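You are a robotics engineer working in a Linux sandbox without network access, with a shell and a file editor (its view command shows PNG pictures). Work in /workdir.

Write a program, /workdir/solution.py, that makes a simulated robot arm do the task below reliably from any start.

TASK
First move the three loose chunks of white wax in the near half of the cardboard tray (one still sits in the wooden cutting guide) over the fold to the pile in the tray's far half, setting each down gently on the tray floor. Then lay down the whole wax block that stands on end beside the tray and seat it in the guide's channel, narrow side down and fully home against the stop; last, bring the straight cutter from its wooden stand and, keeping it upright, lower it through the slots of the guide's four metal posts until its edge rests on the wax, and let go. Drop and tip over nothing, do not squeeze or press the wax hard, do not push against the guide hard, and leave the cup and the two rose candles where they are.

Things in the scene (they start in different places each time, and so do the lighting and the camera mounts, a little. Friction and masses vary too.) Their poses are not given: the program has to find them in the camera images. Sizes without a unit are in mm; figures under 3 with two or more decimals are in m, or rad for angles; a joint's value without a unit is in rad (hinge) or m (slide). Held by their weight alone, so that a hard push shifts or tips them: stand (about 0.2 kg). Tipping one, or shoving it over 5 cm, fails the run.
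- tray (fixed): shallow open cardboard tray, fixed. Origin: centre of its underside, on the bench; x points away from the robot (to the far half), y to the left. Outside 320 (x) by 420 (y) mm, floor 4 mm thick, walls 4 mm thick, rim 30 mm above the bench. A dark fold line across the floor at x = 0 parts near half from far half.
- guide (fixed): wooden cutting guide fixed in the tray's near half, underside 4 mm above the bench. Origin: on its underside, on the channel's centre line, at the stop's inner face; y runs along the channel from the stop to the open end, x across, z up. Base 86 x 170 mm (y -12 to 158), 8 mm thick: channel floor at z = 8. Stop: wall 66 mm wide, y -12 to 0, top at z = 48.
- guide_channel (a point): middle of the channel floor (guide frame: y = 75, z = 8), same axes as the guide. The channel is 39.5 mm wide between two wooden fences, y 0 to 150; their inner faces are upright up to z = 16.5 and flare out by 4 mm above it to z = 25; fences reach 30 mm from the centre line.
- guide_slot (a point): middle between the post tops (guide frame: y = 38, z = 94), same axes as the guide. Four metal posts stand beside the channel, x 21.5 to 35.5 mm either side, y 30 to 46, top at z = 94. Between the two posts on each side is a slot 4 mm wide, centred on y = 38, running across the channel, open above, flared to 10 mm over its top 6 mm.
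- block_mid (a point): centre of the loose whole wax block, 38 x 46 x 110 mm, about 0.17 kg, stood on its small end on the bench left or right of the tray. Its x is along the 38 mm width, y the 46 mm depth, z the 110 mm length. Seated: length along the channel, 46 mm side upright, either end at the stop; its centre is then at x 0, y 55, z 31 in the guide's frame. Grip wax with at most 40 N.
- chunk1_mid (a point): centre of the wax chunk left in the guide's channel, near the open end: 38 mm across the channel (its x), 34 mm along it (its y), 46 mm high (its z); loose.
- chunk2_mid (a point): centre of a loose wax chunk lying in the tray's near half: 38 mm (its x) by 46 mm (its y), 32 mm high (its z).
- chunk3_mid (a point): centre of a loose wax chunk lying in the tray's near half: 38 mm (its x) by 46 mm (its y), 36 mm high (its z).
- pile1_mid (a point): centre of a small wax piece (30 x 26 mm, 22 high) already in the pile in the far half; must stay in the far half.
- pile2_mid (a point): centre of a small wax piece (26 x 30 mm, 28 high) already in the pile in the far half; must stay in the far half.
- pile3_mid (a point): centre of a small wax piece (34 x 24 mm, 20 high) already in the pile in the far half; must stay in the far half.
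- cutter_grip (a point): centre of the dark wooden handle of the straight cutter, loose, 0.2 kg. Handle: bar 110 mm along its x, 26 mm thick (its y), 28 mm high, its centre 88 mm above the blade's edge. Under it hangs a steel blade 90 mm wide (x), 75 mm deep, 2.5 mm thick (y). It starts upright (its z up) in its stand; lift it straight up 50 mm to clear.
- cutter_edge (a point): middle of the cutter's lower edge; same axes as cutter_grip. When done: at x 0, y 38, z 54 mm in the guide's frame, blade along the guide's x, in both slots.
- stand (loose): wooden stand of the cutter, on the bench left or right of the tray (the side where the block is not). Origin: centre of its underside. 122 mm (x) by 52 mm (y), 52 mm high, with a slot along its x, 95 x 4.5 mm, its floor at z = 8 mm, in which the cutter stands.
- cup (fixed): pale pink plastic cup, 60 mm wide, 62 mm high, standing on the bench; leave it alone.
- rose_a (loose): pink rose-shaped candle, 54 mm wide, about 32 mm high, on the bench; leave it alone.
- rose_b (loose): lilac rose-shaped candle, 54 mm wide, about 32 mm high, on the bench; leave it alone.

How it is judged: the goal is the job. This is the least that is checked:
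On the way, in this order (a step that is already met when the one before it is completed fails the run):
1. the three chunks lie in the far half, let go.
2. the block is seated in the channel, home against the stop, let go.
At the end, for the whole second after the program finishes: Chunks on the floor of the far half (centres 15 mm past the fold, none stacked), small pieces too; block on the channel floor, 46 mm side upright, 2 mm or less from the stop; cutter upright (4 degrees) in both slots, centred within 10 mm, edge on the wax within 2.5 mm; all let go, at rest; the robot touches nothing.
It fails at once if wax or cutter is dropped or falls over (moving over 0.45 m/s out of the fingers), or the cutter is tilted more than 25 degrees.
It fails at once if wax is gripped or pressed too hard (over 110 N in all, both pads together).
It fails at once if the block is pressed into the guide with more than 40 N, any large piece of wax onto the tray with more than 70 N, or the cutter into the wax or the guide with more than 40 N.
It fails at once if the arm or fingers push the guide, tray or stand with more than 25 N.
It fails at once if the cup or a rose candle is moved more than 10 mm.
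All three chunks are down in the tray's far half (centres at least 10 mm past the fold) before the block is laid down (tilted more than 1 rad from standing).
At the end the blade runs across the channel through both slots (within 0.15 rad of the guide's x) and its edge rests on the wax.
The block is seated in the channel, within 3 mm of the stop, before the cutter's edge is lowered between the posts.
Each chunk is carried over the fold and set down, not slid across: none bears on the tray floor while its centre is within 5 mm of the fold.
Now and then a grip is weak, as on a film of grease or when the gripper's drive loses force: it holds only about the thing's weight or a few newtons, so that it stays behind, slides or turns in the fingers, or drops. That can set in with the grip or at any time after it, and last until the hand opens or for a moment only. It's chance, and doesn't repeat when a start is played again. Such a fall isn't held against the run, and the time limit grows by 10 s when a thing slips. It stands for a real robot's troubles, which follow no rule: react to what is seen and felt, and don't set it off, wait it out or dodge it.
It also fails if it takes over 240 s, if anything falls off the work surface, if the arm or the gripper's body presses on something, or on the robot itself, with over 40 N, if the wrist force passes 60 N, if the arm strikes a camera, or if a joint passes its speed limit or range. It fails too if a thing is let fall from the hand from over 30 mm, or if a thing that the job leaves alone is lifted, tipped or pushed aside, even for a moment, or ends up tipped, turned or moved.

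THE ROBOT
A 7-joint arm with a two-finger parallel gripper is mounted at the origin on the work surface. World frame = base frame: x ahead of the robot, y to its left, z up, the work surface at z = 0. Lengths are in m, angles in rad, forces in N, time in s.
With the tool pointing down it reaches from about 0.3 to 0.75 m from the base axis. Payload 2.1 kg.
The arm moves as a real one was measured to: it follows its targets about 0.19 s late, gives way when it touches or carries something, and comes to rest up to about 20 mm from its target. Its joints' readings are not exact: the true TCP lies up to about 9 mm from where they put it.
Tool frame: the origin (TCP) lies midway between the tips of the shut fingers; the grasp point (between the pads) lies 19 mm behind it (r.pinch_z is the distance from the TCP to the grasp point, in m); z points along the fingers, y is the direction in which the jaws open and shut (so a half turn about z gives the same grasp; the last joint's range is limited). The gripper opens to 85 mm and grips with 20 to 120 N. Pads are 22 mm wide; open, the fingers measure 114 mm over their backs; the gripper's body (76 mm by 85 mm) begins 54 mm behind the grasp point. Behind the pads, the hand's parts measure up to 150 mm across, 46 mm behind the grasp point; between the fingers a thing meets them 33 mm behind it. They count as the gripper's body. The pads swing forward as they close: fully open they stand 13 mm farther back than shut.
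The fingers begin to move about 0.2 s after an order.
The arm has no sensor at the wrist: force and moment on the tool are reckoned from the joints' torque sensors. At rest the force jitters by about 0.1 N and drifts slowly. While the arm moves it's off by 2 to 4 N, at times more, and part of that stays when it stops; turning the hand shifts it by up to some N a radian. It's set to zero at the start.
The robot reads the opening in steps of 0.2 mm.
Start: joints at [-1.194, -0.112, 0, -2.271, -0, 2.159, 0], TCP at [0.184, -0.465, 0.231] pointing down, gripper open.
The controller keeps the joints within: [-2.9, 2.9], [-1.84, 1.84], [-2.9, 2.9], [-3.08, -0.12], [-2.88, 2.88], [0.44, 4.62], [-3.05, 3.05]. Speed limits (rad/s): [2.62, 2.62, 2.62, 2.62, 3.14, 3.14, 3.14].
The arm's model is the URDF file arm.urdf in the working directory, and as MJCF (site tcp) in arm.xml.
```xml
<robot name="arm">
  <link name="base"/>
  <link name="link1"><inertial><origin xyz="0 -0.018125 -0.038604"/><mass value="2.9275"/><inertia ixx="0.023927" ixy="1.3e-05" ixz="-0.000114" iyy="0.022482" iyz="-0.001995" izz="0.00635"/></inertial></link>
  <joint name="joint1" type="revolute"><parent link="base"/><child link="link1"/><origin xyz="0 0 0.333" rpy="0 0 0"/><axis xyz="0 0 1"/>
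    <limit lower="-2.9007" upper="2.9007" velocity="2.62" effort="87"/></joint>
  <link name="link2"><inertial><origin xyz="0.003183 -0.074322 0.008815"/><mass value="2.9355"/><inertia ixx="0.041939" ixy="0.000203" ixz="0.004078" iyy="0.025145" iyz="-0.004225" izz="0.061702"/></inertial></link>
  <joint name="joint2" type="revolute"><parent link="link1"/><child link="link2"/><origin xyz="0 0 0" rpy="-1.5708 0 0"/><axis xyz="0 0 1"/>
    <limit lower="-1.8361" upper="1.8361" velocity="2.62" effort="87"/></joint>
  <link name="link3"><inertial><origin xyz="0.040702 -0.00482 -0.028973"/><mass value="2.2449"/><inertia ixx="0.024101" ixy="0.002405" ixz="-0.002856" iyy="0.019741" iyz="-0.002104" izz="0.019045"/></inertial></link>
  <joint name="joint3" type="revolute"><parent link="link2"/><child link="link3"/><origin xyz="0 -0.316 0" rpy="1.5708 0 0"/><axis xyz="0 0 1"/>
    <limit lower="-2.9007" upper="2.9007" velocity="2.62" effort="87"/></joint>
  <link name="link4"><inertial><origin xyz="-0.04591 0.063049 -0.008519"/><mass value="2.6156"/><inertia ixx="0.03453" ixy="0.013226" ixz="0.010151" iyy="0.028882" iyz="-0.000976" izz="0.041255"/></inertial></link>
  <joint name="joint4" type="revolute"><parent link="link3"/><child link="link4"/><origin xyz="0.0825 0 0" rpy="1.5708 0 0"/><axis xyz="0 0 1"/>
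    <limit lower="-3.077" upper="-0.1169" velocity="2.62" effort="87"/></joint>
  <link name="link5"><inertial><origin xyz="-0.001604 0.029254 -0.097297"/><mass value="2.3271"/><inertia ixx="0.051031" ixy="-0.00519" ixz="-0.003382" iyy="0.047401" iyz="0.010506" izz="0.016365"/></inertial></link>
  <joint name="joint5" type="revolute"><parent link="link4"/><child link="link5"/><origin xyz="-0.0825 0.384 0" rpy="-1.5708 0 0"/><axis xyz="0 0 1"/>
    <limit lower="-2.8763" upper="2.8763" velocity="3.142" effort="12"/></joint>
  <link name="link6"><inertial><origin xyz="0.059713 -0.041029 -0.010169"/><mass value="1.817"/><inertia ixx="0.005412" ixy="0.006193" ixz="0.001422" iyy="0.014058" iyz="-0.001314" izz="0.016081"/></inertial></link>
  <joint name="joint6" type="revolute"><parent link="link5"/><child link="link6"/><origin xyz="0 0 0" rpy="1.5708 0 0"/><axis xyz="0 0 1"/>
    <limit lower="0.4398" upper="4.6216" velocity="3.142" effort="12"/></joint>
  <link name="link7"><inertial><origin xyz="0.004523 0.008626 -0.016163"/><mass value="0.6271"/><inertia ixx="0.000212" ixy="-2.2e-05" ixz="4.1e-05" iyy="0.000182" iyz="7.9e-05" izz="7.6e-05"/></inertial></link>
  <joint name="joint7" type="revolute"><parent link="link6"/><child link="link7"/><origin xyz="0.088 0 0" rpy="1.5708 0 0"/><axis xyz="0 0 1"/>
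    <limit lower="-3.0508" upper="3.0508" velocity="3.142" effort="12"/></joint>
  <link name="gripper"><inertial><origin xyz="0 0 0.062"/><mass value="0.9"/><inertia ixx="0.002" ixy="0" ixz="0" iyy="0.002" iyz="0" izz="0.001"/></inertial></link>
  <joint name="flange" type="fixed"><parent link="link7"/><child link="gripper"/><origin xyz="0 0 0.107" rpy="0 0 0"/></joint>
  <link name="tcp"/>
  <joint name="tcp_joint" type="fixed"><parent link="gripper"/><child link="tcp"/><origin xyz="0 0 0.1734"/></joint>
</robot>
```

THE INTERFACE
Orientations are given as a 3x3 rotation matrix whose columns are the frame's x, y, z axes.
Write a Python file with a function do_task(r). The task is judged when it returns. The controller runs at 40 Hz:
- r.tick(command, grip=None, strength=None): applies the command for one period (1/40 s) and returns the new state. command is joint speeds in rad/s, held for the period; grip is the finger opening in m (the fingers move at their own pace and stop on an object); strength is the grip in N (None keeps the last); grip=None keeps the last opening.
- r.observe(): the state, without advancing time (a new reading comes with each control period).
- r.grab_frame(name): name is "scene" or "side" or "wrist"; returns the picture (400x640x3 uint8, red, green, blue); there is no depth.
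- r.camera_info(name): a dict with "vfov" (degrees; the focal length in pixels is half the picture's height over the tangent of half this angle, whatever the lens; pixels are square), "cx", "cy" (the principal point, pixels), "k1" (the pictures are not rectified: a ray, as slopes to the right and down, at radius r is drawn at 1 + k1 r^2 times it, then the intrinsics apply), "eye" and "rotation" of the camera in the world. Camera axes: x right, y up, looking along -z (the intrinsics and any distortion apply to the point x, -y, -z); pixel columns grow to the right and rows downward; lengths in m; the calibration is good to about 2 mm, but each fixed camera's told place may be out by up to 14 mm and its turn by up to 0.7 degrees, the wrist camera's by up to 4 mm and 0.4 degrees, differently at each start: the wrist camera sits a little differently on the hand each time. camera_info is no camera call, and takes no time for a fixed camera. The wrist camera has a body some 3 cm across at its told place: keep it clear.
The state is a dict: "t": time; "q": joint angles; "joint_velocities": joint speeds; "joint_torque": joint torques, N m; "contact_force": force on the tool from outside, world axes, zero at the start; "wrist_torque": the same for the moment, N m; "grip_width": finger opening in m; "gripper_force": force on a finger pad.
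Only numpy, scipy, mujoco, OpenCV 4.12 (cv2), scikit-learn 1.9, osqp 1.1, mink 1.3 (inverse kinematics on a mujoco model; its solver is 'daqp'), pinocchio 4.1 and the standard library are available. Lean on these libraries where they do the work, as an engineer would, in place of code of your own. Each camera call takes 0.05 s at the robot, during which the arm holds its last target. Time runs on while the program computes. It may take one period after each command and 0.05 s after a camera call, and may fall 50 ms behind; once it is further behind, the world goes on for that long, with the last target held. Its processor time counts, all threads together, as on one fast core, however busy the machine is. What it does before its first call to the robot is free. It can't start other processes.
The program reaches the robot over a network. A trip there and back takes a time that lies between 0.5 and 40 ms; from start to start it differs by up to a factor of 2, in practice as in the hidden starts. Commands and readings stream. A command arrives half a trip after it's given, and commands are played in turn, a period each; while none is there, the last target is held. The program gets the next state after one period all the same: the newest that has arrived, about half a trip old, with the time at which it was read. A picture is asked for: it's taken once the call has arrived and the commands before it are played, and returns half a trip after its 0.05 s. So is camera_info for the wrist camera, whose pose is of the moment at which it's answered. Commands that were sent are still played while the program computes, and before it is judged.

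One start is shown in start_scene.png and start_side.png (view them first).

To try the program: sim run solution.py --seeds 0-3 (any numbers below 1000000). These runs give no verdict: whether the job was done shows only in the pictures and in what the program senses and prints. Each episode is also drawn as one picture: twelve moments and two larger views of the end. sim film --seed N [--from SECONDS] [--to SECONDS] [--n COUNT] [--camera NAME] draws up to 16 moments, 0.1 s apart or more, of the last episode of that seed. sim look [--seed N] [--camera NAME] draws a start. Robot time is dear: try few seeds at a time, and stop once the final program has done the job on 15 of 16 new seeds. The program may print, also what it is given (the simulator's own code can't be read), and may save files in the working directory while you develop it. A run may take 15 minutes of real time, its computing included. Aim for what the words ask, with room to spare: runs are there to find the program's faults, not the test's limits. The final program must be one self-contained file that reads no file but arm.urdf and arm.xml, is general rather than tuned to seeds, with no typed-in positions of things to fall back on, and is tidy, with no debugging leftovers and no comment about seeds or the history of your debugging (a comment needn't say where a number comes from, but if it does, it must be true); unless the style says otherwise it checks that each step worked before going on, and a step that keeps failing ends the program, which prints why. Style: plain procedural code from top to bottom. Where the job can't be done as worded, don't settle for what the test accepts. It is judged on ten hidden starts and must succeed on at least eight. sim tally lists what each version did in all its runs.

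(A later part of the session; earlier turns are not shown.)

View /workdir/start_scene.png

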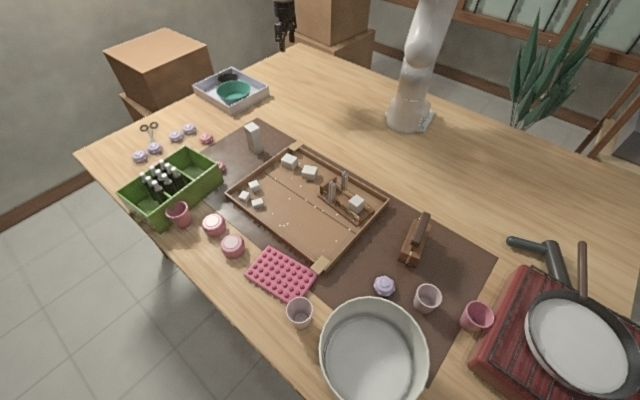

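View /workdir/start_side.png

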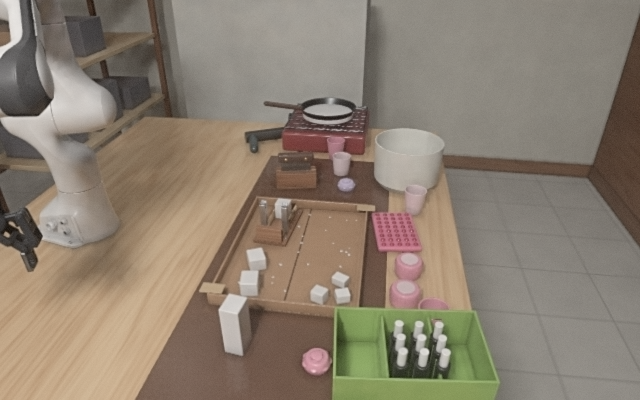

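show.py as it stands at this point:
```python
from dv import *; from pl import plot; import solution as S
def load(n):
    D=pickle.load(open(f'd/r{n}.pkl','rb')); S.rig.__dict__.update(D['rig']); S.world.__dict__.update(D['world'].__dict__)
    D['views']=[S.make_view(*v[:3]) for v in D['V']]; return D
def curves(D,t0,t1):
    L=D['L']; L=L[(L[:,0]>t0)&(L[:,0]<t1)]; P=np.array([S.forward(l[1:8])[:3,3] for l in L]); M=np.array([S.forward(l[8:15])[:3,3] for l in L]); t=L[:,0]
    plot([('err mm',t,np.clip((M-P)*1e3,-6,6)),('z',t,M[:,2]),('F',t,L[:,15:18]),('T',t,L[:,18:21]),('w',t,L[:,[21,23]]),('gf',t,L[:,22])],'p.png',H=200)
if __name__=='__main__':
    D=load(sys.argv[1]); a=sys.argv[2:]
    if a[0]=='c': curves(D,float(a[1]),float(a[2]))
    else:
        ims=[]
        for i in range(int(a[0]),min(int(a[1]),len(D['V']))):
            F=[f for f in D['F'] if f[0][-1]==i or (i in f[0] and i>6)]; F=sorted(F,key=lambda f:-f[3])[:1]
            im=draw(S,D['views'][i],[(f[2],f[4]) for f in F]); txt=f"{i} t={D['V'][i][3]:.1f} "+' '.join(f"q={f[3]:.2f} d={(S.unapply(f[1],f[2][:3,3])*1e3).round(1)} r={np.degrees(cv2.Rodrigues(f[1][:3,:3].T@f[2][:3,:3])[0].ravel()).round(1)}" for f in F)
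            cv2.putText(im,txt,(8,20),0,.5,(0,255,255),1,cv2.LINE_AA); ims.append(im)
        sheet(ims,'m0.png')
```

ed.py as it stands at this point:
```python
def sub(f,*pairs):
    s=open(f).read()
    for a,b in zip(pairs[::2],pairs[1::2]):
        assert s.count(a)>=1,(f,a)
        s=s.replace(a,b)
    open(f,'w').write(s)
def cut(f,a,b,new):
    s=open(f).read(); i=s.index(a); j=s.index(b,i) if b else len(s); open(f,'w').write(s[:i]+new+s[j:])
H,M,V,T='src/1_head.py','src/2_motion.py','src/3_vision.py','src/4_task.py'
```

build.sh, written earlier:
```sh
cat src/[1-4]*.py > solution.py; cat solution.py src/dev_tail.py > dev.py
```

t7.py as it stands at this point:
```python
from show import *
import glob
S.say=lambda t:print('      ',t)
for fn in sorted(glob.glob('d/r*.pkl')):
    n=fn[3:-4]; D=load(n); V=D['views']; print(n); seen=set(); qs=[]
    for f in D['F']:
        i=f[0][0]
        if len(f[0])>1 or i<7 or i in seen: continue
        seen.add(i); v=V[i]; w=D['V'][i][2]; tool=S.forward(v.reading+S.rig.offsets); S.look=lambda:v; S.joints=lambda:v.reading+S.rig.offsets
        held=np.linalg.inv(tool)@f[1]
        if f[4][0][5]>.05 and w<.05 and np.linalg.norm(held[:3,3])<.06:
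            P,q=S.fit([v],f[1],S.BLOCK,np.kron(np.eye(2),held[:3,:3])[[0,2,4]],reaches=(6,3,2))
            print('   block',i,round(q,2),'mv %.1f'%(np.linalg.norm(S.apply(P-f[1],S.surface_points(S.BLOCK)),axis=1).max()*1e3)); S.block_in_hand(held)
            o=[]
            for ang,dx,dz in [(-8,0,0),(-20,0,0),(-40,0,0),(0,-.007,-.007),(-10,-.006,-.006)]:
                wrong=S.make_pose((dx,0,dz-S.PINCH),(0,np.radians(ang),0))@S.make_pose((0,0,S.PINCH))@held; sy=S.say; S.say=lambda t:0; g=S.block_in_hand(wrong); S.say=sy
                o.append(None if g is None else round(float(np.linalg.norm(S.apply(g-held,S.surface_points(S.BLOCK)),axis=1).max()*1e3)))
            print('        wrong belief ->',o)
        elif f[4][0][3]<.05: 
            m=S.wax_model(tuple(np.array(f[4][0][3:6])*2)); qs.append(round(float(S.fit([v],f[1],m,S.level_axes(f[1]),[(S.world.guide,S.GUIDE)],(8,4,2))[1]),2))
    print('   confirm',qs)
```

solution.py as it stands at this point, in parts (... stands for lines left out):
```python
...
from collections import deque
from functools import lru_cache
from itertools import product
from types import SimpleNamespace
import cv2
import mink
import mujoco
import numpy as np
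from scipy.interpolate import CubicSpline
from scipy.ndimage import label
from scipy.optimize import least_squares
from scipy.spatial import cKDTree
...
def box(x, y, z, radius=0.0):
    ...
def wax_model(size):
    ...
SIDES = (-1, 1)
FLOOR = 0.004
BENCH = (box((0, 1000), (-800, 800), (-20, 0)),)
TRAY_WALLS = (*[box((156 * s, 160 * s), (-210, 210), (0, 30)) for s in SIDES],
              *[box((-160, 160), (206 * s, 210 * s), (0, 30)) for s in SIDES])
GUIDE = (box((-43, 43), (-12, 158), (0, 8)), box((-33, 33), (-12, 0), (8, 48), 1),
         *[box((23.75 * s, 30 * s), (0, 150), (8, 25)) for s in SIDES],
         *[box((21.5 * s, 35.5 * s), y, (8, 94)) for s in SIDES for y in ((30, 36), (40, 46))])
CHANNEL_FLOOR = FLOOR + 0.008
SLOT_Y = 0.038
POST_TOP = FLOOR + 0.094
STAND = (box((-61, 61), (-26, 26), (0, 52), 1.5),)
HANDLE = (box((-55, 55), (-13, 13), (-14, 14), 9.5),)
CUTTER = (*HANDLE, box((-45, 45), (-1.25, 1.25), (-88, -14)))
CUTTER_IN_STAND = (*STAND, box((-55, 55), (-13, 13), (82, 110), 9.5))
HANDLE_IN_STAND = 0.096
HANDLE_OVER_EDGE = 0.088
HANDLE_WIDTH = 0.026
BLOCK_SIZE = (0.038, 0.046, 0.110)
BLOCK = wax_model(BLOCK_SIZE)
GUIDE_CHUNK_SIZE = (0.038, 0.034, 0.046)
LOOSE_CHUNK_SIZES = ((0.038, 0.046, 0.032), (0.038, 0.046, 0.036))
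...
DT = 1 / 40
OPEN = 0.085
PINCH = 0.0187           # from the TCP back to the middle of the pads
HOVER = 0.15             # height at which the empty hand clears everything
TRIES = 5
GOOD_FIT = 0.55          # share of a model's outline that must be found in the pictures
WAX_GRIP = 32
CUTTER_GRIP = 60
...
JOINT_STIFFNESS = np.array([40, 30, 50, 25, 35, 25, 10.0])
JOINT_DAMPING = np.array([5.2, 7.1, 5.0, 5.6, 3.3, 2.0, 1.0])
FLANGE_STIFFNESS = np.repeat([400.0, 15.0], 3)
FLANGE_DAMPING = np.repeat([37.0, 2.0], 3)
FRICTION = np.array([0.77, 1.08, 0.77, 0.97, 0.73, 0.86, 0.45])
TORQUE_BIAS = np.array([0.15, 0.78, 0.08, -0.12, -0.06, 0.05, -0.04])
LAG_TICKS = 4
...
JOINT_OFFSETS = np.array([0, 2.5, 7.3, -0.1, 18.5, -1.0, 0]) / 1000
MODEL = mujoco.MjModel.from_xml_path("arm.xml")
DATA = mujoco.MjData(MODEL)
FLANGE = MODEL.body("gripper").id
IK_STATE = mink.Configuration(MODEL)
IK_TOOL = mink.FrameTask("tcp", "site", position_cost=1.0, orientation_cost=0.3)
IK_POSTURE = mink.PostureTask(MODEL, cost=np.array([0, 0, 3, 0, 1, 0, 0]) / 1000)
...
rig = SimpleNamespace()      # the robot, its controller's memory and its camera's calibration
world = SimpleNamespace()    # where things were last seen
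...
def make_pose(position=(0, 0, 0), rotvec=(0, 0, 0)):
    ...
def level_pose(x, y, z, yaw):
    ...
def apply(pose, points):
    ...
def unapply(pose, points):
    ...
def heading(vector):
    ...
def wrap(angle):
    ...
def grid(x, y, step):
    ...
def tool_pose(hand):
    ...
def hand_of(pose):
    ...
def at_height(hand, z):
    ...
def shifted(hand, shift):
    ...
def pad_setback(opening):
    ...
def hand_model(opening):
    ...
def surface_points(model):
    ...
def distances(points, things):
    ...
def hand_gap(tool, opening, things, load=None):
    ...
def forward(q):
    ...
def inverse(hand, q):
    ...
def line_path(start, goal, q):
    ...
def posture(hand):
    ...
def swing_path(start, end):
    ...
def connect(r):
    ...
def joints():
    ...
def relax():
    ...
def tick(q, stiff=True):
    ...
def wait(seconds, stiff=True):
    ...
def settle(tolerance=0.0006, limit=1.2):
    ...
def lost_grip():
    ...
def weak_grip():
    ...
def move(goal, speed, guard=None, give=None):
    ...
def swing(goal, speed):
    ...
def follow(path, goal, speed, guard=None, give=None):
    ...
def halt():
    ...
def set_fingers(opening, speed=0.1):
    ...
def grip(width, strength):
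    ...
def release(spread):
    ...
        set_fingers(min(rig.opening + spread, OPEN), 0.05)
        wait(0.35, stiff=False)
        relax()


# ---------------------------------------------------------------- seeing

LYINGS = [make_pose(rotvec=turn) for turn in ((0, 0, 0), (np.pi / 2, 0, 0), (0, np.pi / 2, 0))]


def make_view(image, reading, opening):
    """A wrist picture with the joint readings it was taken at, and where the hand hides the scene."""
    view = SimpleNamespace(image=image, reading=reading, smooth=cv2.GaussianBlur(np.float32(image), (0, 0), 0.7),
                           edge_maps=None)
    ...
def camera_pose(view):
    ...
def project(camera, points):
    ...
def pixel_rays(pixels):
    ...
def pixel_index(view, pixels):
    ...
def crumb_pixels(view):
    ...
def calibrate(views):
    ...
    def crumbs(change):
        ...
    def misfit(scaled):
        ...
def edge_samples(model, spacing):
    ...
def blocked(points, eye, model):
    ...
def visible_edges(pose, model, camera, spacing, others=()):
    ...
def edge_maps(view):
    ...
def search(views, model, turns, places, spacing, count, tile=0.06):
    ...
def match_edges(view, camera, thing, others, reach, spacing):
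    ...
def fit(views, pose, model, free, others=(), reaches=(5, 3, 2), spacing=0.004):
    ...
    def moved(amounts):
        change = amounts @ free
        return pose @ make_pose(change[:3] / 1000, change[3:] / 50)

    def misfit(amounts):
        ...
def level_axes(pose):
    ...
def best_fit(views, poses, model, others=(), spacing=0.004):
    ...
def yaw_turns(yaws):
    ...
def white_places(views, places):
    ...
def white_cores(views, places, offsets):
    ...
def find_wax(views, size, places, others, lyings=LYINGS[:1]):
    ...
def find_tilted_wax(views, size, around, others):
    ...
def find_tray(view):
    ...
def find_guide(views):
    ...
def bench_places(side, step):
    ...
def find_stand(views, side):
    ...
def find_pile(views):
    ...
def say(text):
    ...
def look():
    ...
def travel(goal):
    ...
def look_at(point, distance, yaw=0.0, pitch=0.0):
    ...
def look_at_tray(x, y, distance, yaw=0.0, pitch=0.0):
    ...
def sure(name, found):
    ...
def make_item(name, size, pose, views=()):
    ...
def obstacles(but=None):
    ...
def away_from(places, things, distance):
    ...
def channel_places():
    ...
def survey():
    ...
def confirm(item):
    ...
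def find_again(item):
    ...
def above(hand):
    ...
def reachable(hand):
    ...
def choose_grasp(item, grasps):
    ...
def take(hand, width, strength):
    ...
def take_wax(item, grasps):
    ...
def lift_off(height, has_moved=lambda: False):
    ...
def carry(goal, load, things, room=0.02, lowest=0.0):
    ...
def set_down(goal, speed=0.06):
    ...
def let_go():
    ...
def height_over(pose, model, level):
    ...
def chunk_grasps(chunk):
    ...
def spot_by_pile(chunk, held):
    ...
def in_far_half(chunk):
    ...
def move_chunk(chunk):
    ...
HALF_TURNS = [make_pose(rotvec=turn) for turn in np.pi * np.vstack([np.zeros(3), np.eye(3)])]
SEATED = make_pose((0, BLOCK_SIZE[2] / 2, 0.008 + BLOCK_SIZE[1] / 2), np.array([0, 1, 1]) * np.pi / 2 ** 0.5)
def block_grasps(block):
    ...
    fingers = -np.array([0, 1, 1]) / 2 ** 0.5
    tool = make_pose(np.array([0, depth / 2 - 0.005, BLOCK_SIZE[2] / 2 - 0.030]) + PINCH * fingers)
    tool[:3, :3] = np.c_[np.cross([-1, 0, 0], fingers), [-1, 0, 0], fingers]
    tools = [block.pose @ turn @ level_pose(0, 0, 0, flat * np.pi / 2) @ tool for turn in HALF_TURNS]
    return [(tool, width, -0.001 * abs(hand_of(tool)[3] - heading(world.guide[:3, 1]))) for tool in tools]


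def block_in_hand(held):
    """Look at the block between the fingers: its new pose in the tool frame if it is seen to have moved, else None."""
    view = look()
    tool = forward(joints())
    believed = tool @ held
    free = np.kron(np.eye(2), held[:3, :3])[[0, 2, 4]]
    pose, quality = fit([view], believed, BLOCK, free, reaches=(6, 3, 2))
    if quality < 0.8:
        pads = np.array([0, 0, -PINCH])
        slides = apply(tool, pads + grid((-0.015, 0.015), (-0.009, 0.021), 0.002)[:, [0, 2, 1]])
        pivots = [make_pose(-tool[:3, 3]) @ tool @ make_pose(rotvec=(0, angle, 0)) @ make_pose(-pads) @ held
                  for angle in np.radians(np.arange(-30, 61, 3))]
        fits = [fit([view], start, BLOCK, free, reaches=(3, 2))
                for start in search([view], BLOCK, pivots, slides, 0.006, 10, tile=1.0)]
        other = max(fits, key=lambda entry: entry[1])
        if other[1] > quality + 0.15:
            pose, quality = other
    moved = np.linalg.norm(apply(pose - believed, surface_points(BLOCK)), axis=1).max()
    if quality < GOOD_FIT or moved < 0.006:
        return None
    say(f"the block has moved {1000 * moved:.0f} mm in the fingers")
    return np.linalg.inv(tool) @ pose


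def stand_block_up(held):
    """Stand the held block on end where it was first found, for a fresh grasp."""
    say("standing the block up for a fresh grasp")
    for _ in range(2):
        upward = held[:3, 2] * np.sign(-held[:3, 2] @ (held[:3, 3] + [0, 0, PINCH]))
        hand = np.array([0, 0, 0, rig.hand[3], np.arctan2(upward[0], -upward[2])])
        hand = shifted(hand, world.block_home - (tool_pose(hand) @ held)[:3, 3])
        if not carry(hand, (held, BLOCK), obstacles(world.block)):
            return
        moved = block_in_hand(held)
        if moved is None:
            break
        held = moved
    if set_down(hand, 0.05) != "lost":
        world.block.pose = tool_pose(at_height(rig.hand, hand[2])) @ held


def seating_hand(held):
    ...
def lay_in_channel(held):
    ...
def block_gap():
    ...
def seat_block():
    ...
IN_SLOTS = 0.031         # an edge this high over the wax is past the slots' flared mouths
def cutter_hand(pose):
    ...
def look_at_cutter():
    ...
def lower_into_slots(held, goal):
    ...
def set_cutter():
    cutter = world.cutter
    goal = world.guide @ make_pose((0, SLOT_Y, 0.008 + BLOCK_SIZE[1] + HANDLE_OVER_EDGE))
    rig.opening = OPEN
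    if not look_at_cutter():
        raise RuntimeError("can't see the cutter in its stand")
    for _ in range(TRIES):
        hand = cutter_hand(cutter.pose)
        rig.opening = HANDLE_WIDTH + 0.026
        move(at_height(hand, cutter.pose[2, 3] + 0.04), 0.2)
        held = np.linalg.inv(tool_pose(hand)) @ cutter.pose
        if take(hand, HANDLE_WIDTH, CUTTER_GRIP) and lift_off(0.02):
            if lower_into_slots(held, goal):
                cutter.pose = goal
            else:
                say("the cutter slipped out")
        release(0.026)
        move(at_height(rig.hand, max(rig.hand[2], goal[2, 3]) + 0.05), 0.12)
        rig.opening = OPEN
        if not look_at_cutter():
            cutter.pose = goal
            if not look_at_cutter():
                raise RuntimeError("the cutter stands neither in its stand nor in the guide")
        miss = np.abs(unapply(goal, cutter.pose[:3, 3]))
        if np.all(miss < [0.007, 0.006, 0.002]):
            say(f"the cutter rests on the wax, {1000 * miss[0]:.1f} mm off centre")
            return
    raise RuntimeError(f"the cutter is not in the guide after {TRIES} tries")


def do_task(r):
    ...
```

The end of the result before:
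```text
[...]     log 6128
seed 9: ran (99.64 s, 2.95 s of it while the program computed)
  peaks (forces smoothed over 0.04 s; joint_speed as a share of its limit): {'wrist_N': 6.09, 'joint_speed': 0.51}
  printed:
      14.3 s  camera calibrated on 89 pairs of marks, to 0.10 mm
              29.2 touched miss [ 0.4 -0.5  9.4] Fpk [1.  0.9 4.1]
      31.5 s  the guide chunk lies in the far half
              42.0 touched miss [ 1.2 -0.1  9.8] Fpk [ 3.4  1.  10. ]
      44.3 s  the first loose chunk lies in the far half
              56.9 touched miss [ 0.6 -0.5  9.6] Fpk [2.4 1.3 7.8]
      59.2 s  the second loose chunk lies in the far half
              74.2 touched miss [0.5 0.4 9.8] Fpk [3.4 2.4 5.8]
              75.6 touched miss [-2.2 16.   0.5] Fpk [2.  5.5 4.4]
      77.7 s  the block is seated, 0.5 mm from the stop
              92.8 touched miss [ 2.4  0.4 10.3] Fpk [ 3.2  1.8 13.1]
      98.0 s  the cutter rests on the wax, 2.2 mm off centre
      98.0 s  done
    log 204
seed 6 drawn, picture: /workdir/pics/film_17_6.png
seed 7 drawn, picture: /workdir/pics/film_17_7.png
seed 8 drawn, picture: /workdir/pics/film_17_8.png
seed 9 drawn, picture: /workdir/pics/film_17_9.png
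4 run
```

```bash
cd /workdir; python show.py 9928 13 22; python - <<'E'
from show import *
D=load(9928); W=S.world
for f in D['F']:
    if 13<=f[0][-1]<=20: print(f[0],round(f[3],2),(S.unapply(f[1],f[2][:3,3])*1e3).round(1),np.degrees(cv2.Rodrigues(f[1][:3,:3].T@f[2][:3,:3])[0].ravel()).round(1),(S.unapply(W.guide,f[2][:3,3])*1e3).round(1))
curves(D,62,96)
E
```

View /workdir/m0.png

```text
[13] 0.68 [0.2 0.4 0. ] [0.  0.  0.9] [   1.  -335.6   51. ]
[1, 13] 0.85 [-0.  -0.2  0. ] [0. 0. 0.] [   1.1 -335.8   51. ]
[14] 1.0 [ 0.   2.4 -0.6] [ 0.1 -0.   0. ] [   0.8 -333.9   60. ]
[15] 0.95 [-0.   5.5 -1.9] [-4.1  0.  -0. ] [ -0.7  61.6 155.6]
[16] 0.87 [-0.4  0.   1.9] [-0.   0.2 -0. ] [ 0.4 56.9 31. ]
[16] 0.88 [ 0. -0. -0.] [ 0. -0. -0.] [ 0.4 56.9 31. ]
[17] 0.91 [ 0.  -0.  -0.1] [-0.   0.1  0. ] [ 0.4 56.8 31. ]
[16, 17] 0.89 [-0.  0.  0.] [ 0.  -0.1 -0. ] [ 0.4 56.8 31. ]
[18] 0.95 [-0.  -0.8 -0.9] [ 0.6 -0.  -0. ] [ 0.6 55.6 38.7]
[19] 1.0 [ 0.  -4.2 -4.7] [-1.8  0.   0. ] [ -0.3  58.6 156.9]
[20] 0.97 [-0.8  0.   0.7] [ 0.  -0.1 -0. ] [ 0.8 55.7 31. ]
[20] 0.97 [ 0. -0. -0.] [ 0. -0. -0.] [ 0.7 55.7 31. ]
```

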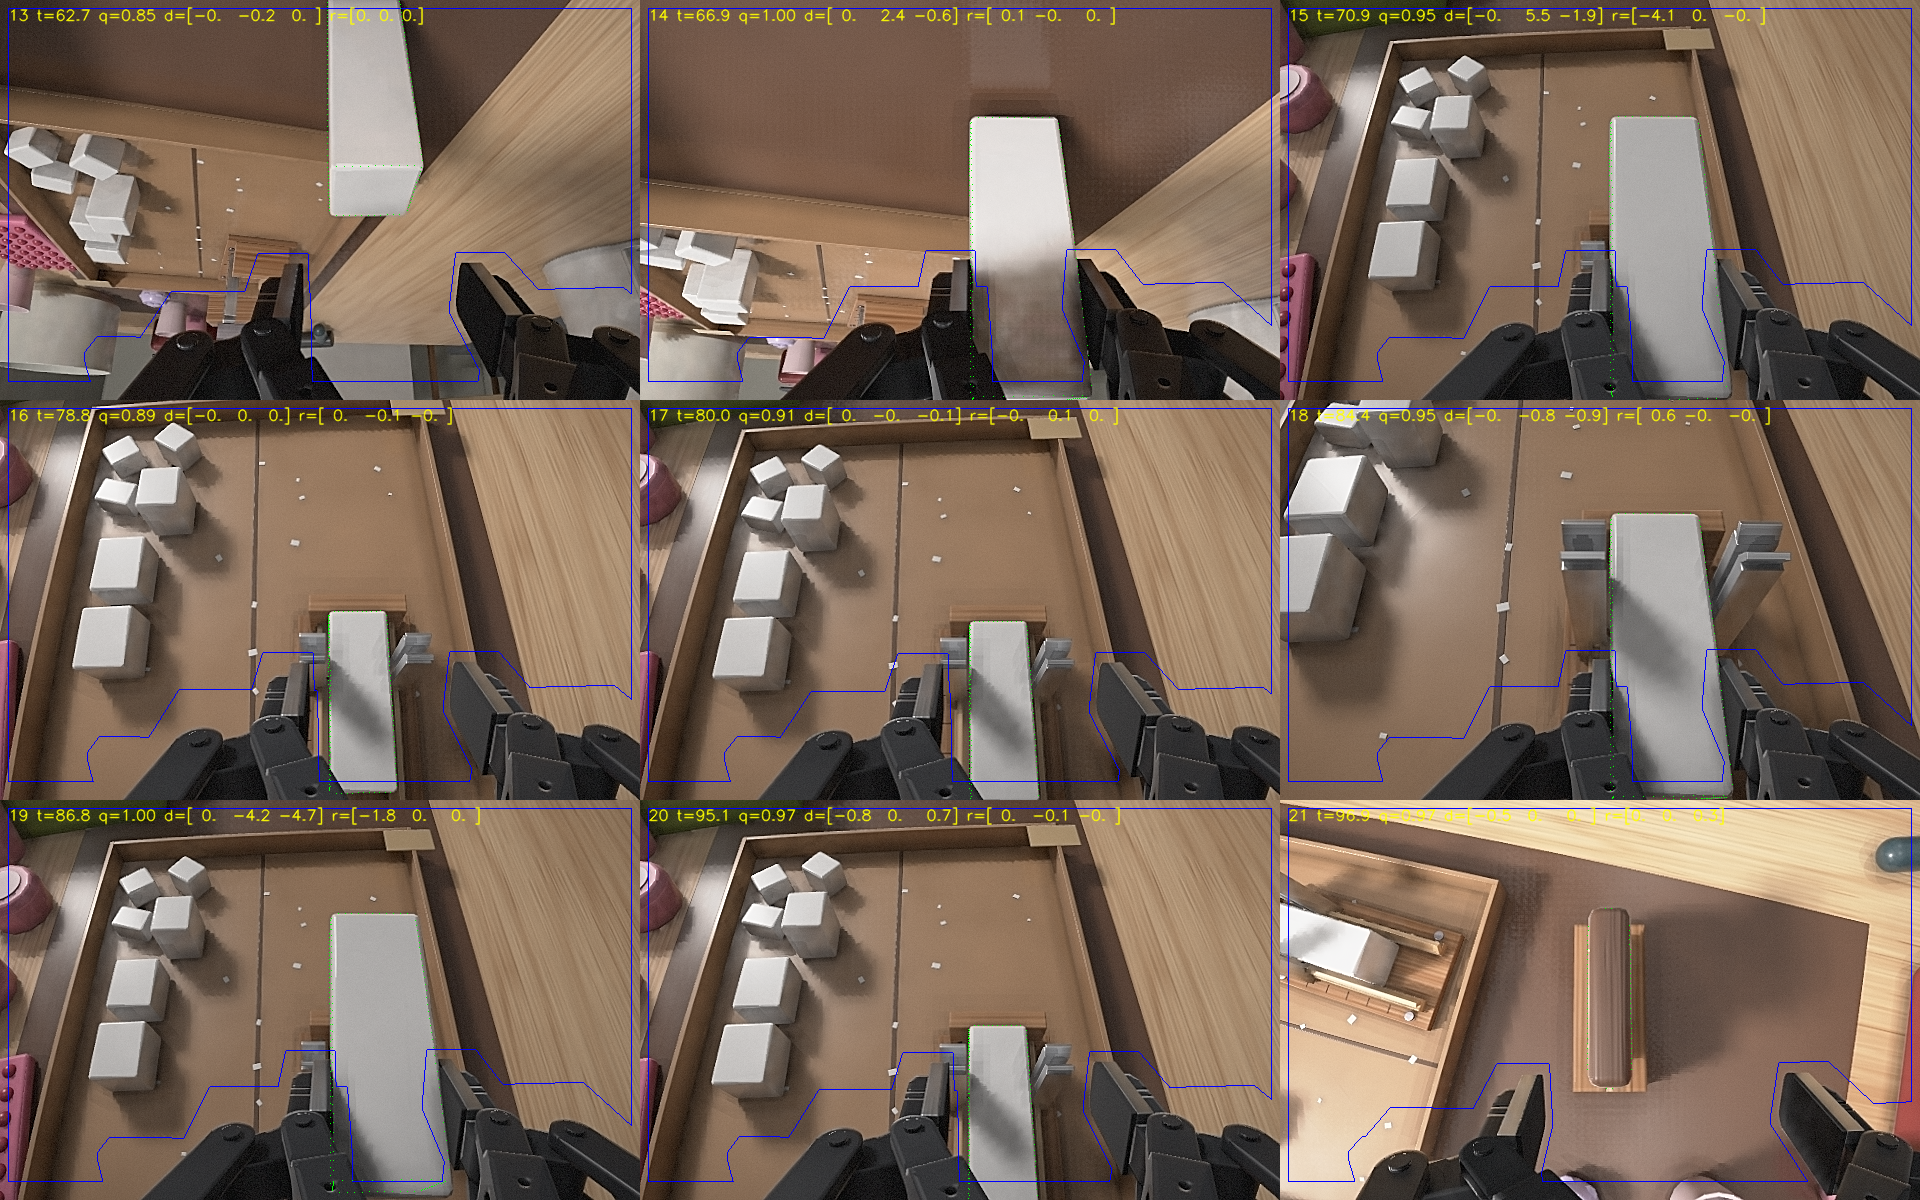

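```bash
cd /workdir; python - <<'E'
from ed import *
cut(T,"def block_in_hand","def stand_block_up",'''def block_in_hand(held):
    """Look at the block between the fingers: its new pose in the tool frame if it is seen to have moved, else None.

    Depth is poorly seen from one picture, so a plain turn about the pads is tried before a turn with a slide,
    and it counts as moved only if its far end has shifted in the picture.
    """
    view = look()
    tool = forward(joints())
    believed, pads = tool @ held, np.array([0, 0, -PINCH])
    pivot, axis = unapply(held, pads), held[1, :3]
    about_pads = np.r_[np.cross(pivot, axis) * FIT_TURN / FIT_SHIFT, axis][None]
    pose, quality = fit([view], believed, BLOCK, about_pads, reaches=(8, 4, 2))
    if quality < 0.75:
        slides = apply(tool, pads + grid((-0.015, 0.015), (-0.009, 0.021), 0.002)[:, [0, 2, 1]])
        turns = [make_pose(-tool[:3, 3]) @ tool @ make_pose(rotvec=(0, angle, 0)) @ make_pose(-pads) @ held
                 for angle in np.radians(np.arange(-30, 61, 3))]
        in_plane = np.kron(np.eye(2), held[:3, :3])[[0, 2, 4]]
        other = max([fit([view], start, BLOCK, in_plane, reaches=(3, 2))
                     for start in search([view], BLOCK, turns, slides, 0.006, 10, tile=1.0)], key=lambda entry: entry[1])
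        if other[1] > quality + 0.15:
            pose, quality = other
    far_end = np.r_[pivot[:2], -np.sign(pivot[2]) * BLOCK_SIZE[2] / 2]
    seen, expected = project(camera_pose(view), [apply(pose, far_end), apply(believed, far_end)])
    if quality < GOOD_FIT or np.linalg.norm(seen - expected) < 8:
        return None
    say("the block has moved in the fingers")
    return np.linalg.inv(tool) @ pose


''')
sub(V,"change[:3] / 1000, change[3:] / 50","change[:3] * FIT_SHIFT, change[3:] * FIT_TURN","LYINGS = [","FIT_SHIFT, FIT_TURN = 0.001, 0.02      # units in which poses are fitted\nLYINGS = [")
sub(T,"""        miss = np.abs(unapply(goal, cutter.pose[:3, 3]))
        if np.all(miss < [0.007, 0.006, 0.002]):
            say(f"the cutter rests on the wax, {1000 * miss[0]:.1f} mm off centre")""","""        off_centre, lean, _ = np.abs(unapply(goal, cutter.pose[:3, 3]))
        if off_centre < 0.007 and lean < 0.006:
            say(f"the cutter rests on the wax, {1000 * off_centre:.1f} mm off centre")""")
E
sh build.sh; python - <<'E'
s=open('t7.py').read()
a=s.index("            P,q=S.fit([v],f[1],S.BLOCK"); b=s.index("            o=[]")
s=s[:a]+"""            fo=S.fit; R=[]; S.fit=lambda *a,**k:(R.append(fo(*a,**k)),R[-1])[1]; g=S.block_in_hand(held); S.fit=fo
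            print('   block',i,'q %.2f'%R[0][1],'deg %.1f'%np.degrees(np.linalg.norm(cv2.Rodrigues(f[1][:3,:3].T@R[0][0][:3,:3])[0])),'searched' if len(R)>1 else '','MOVED' if g is not None else '',end=' ')
"""+s[b:]
s=s.replace("S.say=lambda t:print('      ',t)","S.say=lambda t:0").replace("print('        wrong belief ->',o)","print(o)")
open('t7.py','w').write(s)
E
OMP_NUM_THREADS=1 python t7.py | grep -v confirm
cat > t8.py <<'E'
from show import *
import glob
ims=[]
for fn in sorted(glob.glob('d/r*.pkl')):
    D=load(fn[3:-4]); Vs=D['views']; it=iter(Vs); S.look_at=lambda *a,**k:next(it); S.say=lambda t:0; S.calibrate=lambda v:(0,0); o=[]
    S.sure=lambda n,f:(o.append('%s %.2f'%(n[:6],f[1])),f[0])[1]
    fw=S.find_wax; bl=[]; S.find_wax=lambda v,s,*a:(lambda r:(bl.append(round(float(r[1]),2)) if s==S.BLOCK_SIZE else 0,r)[1])(fw(v,s,*a))
    S.survey(); S.find_wax=fw; W=S.world; print(fn,*o,bl,[c.size[2] for c in W.chunks[1:]],len(W.pile))
    ims.append(draw(S,Vs[3],W.pile,2)[260:560,100:700])
sheet(ims,'m0.png',3)
E
OMP_NUM_THREADS=1 python t8.py
```

View /workdir/m0.png

```text
0
   block 14 q 0.91 deg 1.3   [3, 3, 3, 3, None]
1691
   block 18 q 1.00 deg 0.7   [1, 1, 1, 14, 1]
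   block 19 q 1.00 deg 0.1   [0, 1, 1, 1, 1]
   block 22 q 0.91 deg 0.4   [2, 2, 2, 2, 2]
   block 23 q 0.75 deg 0.3   [3, 3, 3, 3, 3]
204
   block 14 q 1.00 deg 1.0   [2, 3, 2, 2, 2]
   block 15 q 0.64 deg 0.8 searched MOVED [2, 2, 45, 2, 2]
2253
   block 18 q 1.00 deg 0.5   [1, 1, 1, 1, 1]
   block 19 q 1.00 deg 0.5   [1, 2, 2, 2, 2]
6128
   block 16 q 0.55 deg 2.8 searched MOVED [None, None, 9, None, None]
   block 19 q 0.66 deg 0.4 searched  [None, None, 3, None, None]
   block 20 q 0.52 deg 0.3 searched  [4, 4, 4, None, 31]
6935
   block 14 q 0.97 deg 1.5   [3, 3, 3, 3, 3]
7241
   block 14 q 0.72 deg 1.3 searched  [None, 11, 3, None, 3]
   block 15 q 0.65 deg 1.3 searched  [4, 4, 4, 4, 7]
7525
   block 14 q 0.98 deg 0.0   [2, 2, 2, 2, 2]
8174
   block 19 q 0.49 deg 5.3 searched MOVED [34, 34, 34, 34, 35]
   block 24 q 0.56 deg 0.6 searched MOVED [33, 33, 33, 33, 33]
   block 25 q 0.86 deg 0.0   [0, 1, 2, 5, 1]
   block 28 q 0.95 deg 0.7   [2, 2, 2, 2, 2]
   block 29 q 0.74 deg 0.5 searched  [3, 3, 3, None, 3]
829
   block 14 q 0.98 deg 0.4   [3, 3, 3, 5, 3]
8840
   block 14 q 1.00 deg 0.8   [2, 2, 2, 2, 2]
9928
   block 14 q 1.00 deg 1.4   [None, 3, 3, None, 3]
   block 15 q 0.93 deg 1.3   [0, 10, 10, 10, 10]
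   block 18 q 0.98 deg 0.2   [0, 8, 7, 15, 2]
   block 19 q 0.91 deg 0.3   [0, 8, 8, 8, 8]
d/r0.pkl tray 0.79 tray 0.74 guide 0.72 chunk  0.88 guide 0.75 first  0.90 second 0.81 block 0.99 cutter 0.82 [0.99, 0.42] [0.032, 0.032] 3
d/r1691.pkl tray 0.80 tray 0.74 guide 0.72 chunk  0.90 guide 0.75 first  0.90 second 0.83 block 1.00 cutter 0.82 [1.0, 0.33] [0.032, 0.036] 3
d/r204.pkl tray 0.78 tray 0.70 guide 0.73 chunk  0.90 guide 0.74 first  0.93 second 0.75 block 0.99 cutter 0.97 [0.99, 0.34] [0.032, 0.036] 3
d/r2253.pkl tray 0.89 tray 0.75 guide 0.74 chunk  0.95 guide 0.75 first  0.88 second 0.87 block 1.00 cutter 0.87 [0.0, 1.0] [0.032, 0.036] 3
d/r6128.pkl tray 0.80 tray 0.73 guide 0.74 chunk  0.87 guide 0.77 first  0.88 second 0.84 block 0.95 cutter 0.91 [0.95, 0.36] [0.032, 0.036] 3
d/r6935.pkl tray 0.87 tray 0.74 guide 0.74 chunk  0.95 guide 0.75 first  0.88 second 0.86 block 1.00 cutter 0.86 [0.0, 1.0] [0.032, 0.036] 3
d/r7241.pkl tray 0.77 tray 0.71 guide 0.74 chunk  0.92 guide 0.77 first  0.93 second 0.85 block 1.00 cutter 0.81 [0.48, 1.0] [0.032, 0.032] 3
d/r7525.pkl tray 0.74 tray 0.63 guide 0.70 chunk  0.89 guide 0.73 first  0.83 second 0.76 block 0.90 cutter 0.84 [0.0, 0.9] [0.032, 0.032] 3
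d/r8174.pkl tray 0.82 tray 0.72 guide 0.72 chunk  0.98 guide 0.75 first  0.97 second 0.91 block 0.99 cutter 0.92 [0.99, 0.36] [0.036, 0.032] 3
d/r829.pkl tray 0.76 tray 0.65 guide 0.70 chunk  0.88 guide 0.76 first  0.83 second 0.79 block 0.97 cutter 0.75 [0.97, 0.4] [0.036, 0.032] 3
d/r8840.pkl tray 0.69 tray 0.63 guide 0.69 chunk  0.90 guide 0.72 first  0.78 second 0.74 block 0.98 cutter 0.87 [0.98, 0.34] [0.036, 0.032] 3
d/r9928.pkl tray 0.87 tray 0.78 guide 0.74 chunk  0.89 guide 0.76 first  0.86 second 0.78 block 0.95 cutter 0.87 [0.95, 0.51] [0.032, 0.032] 3
```

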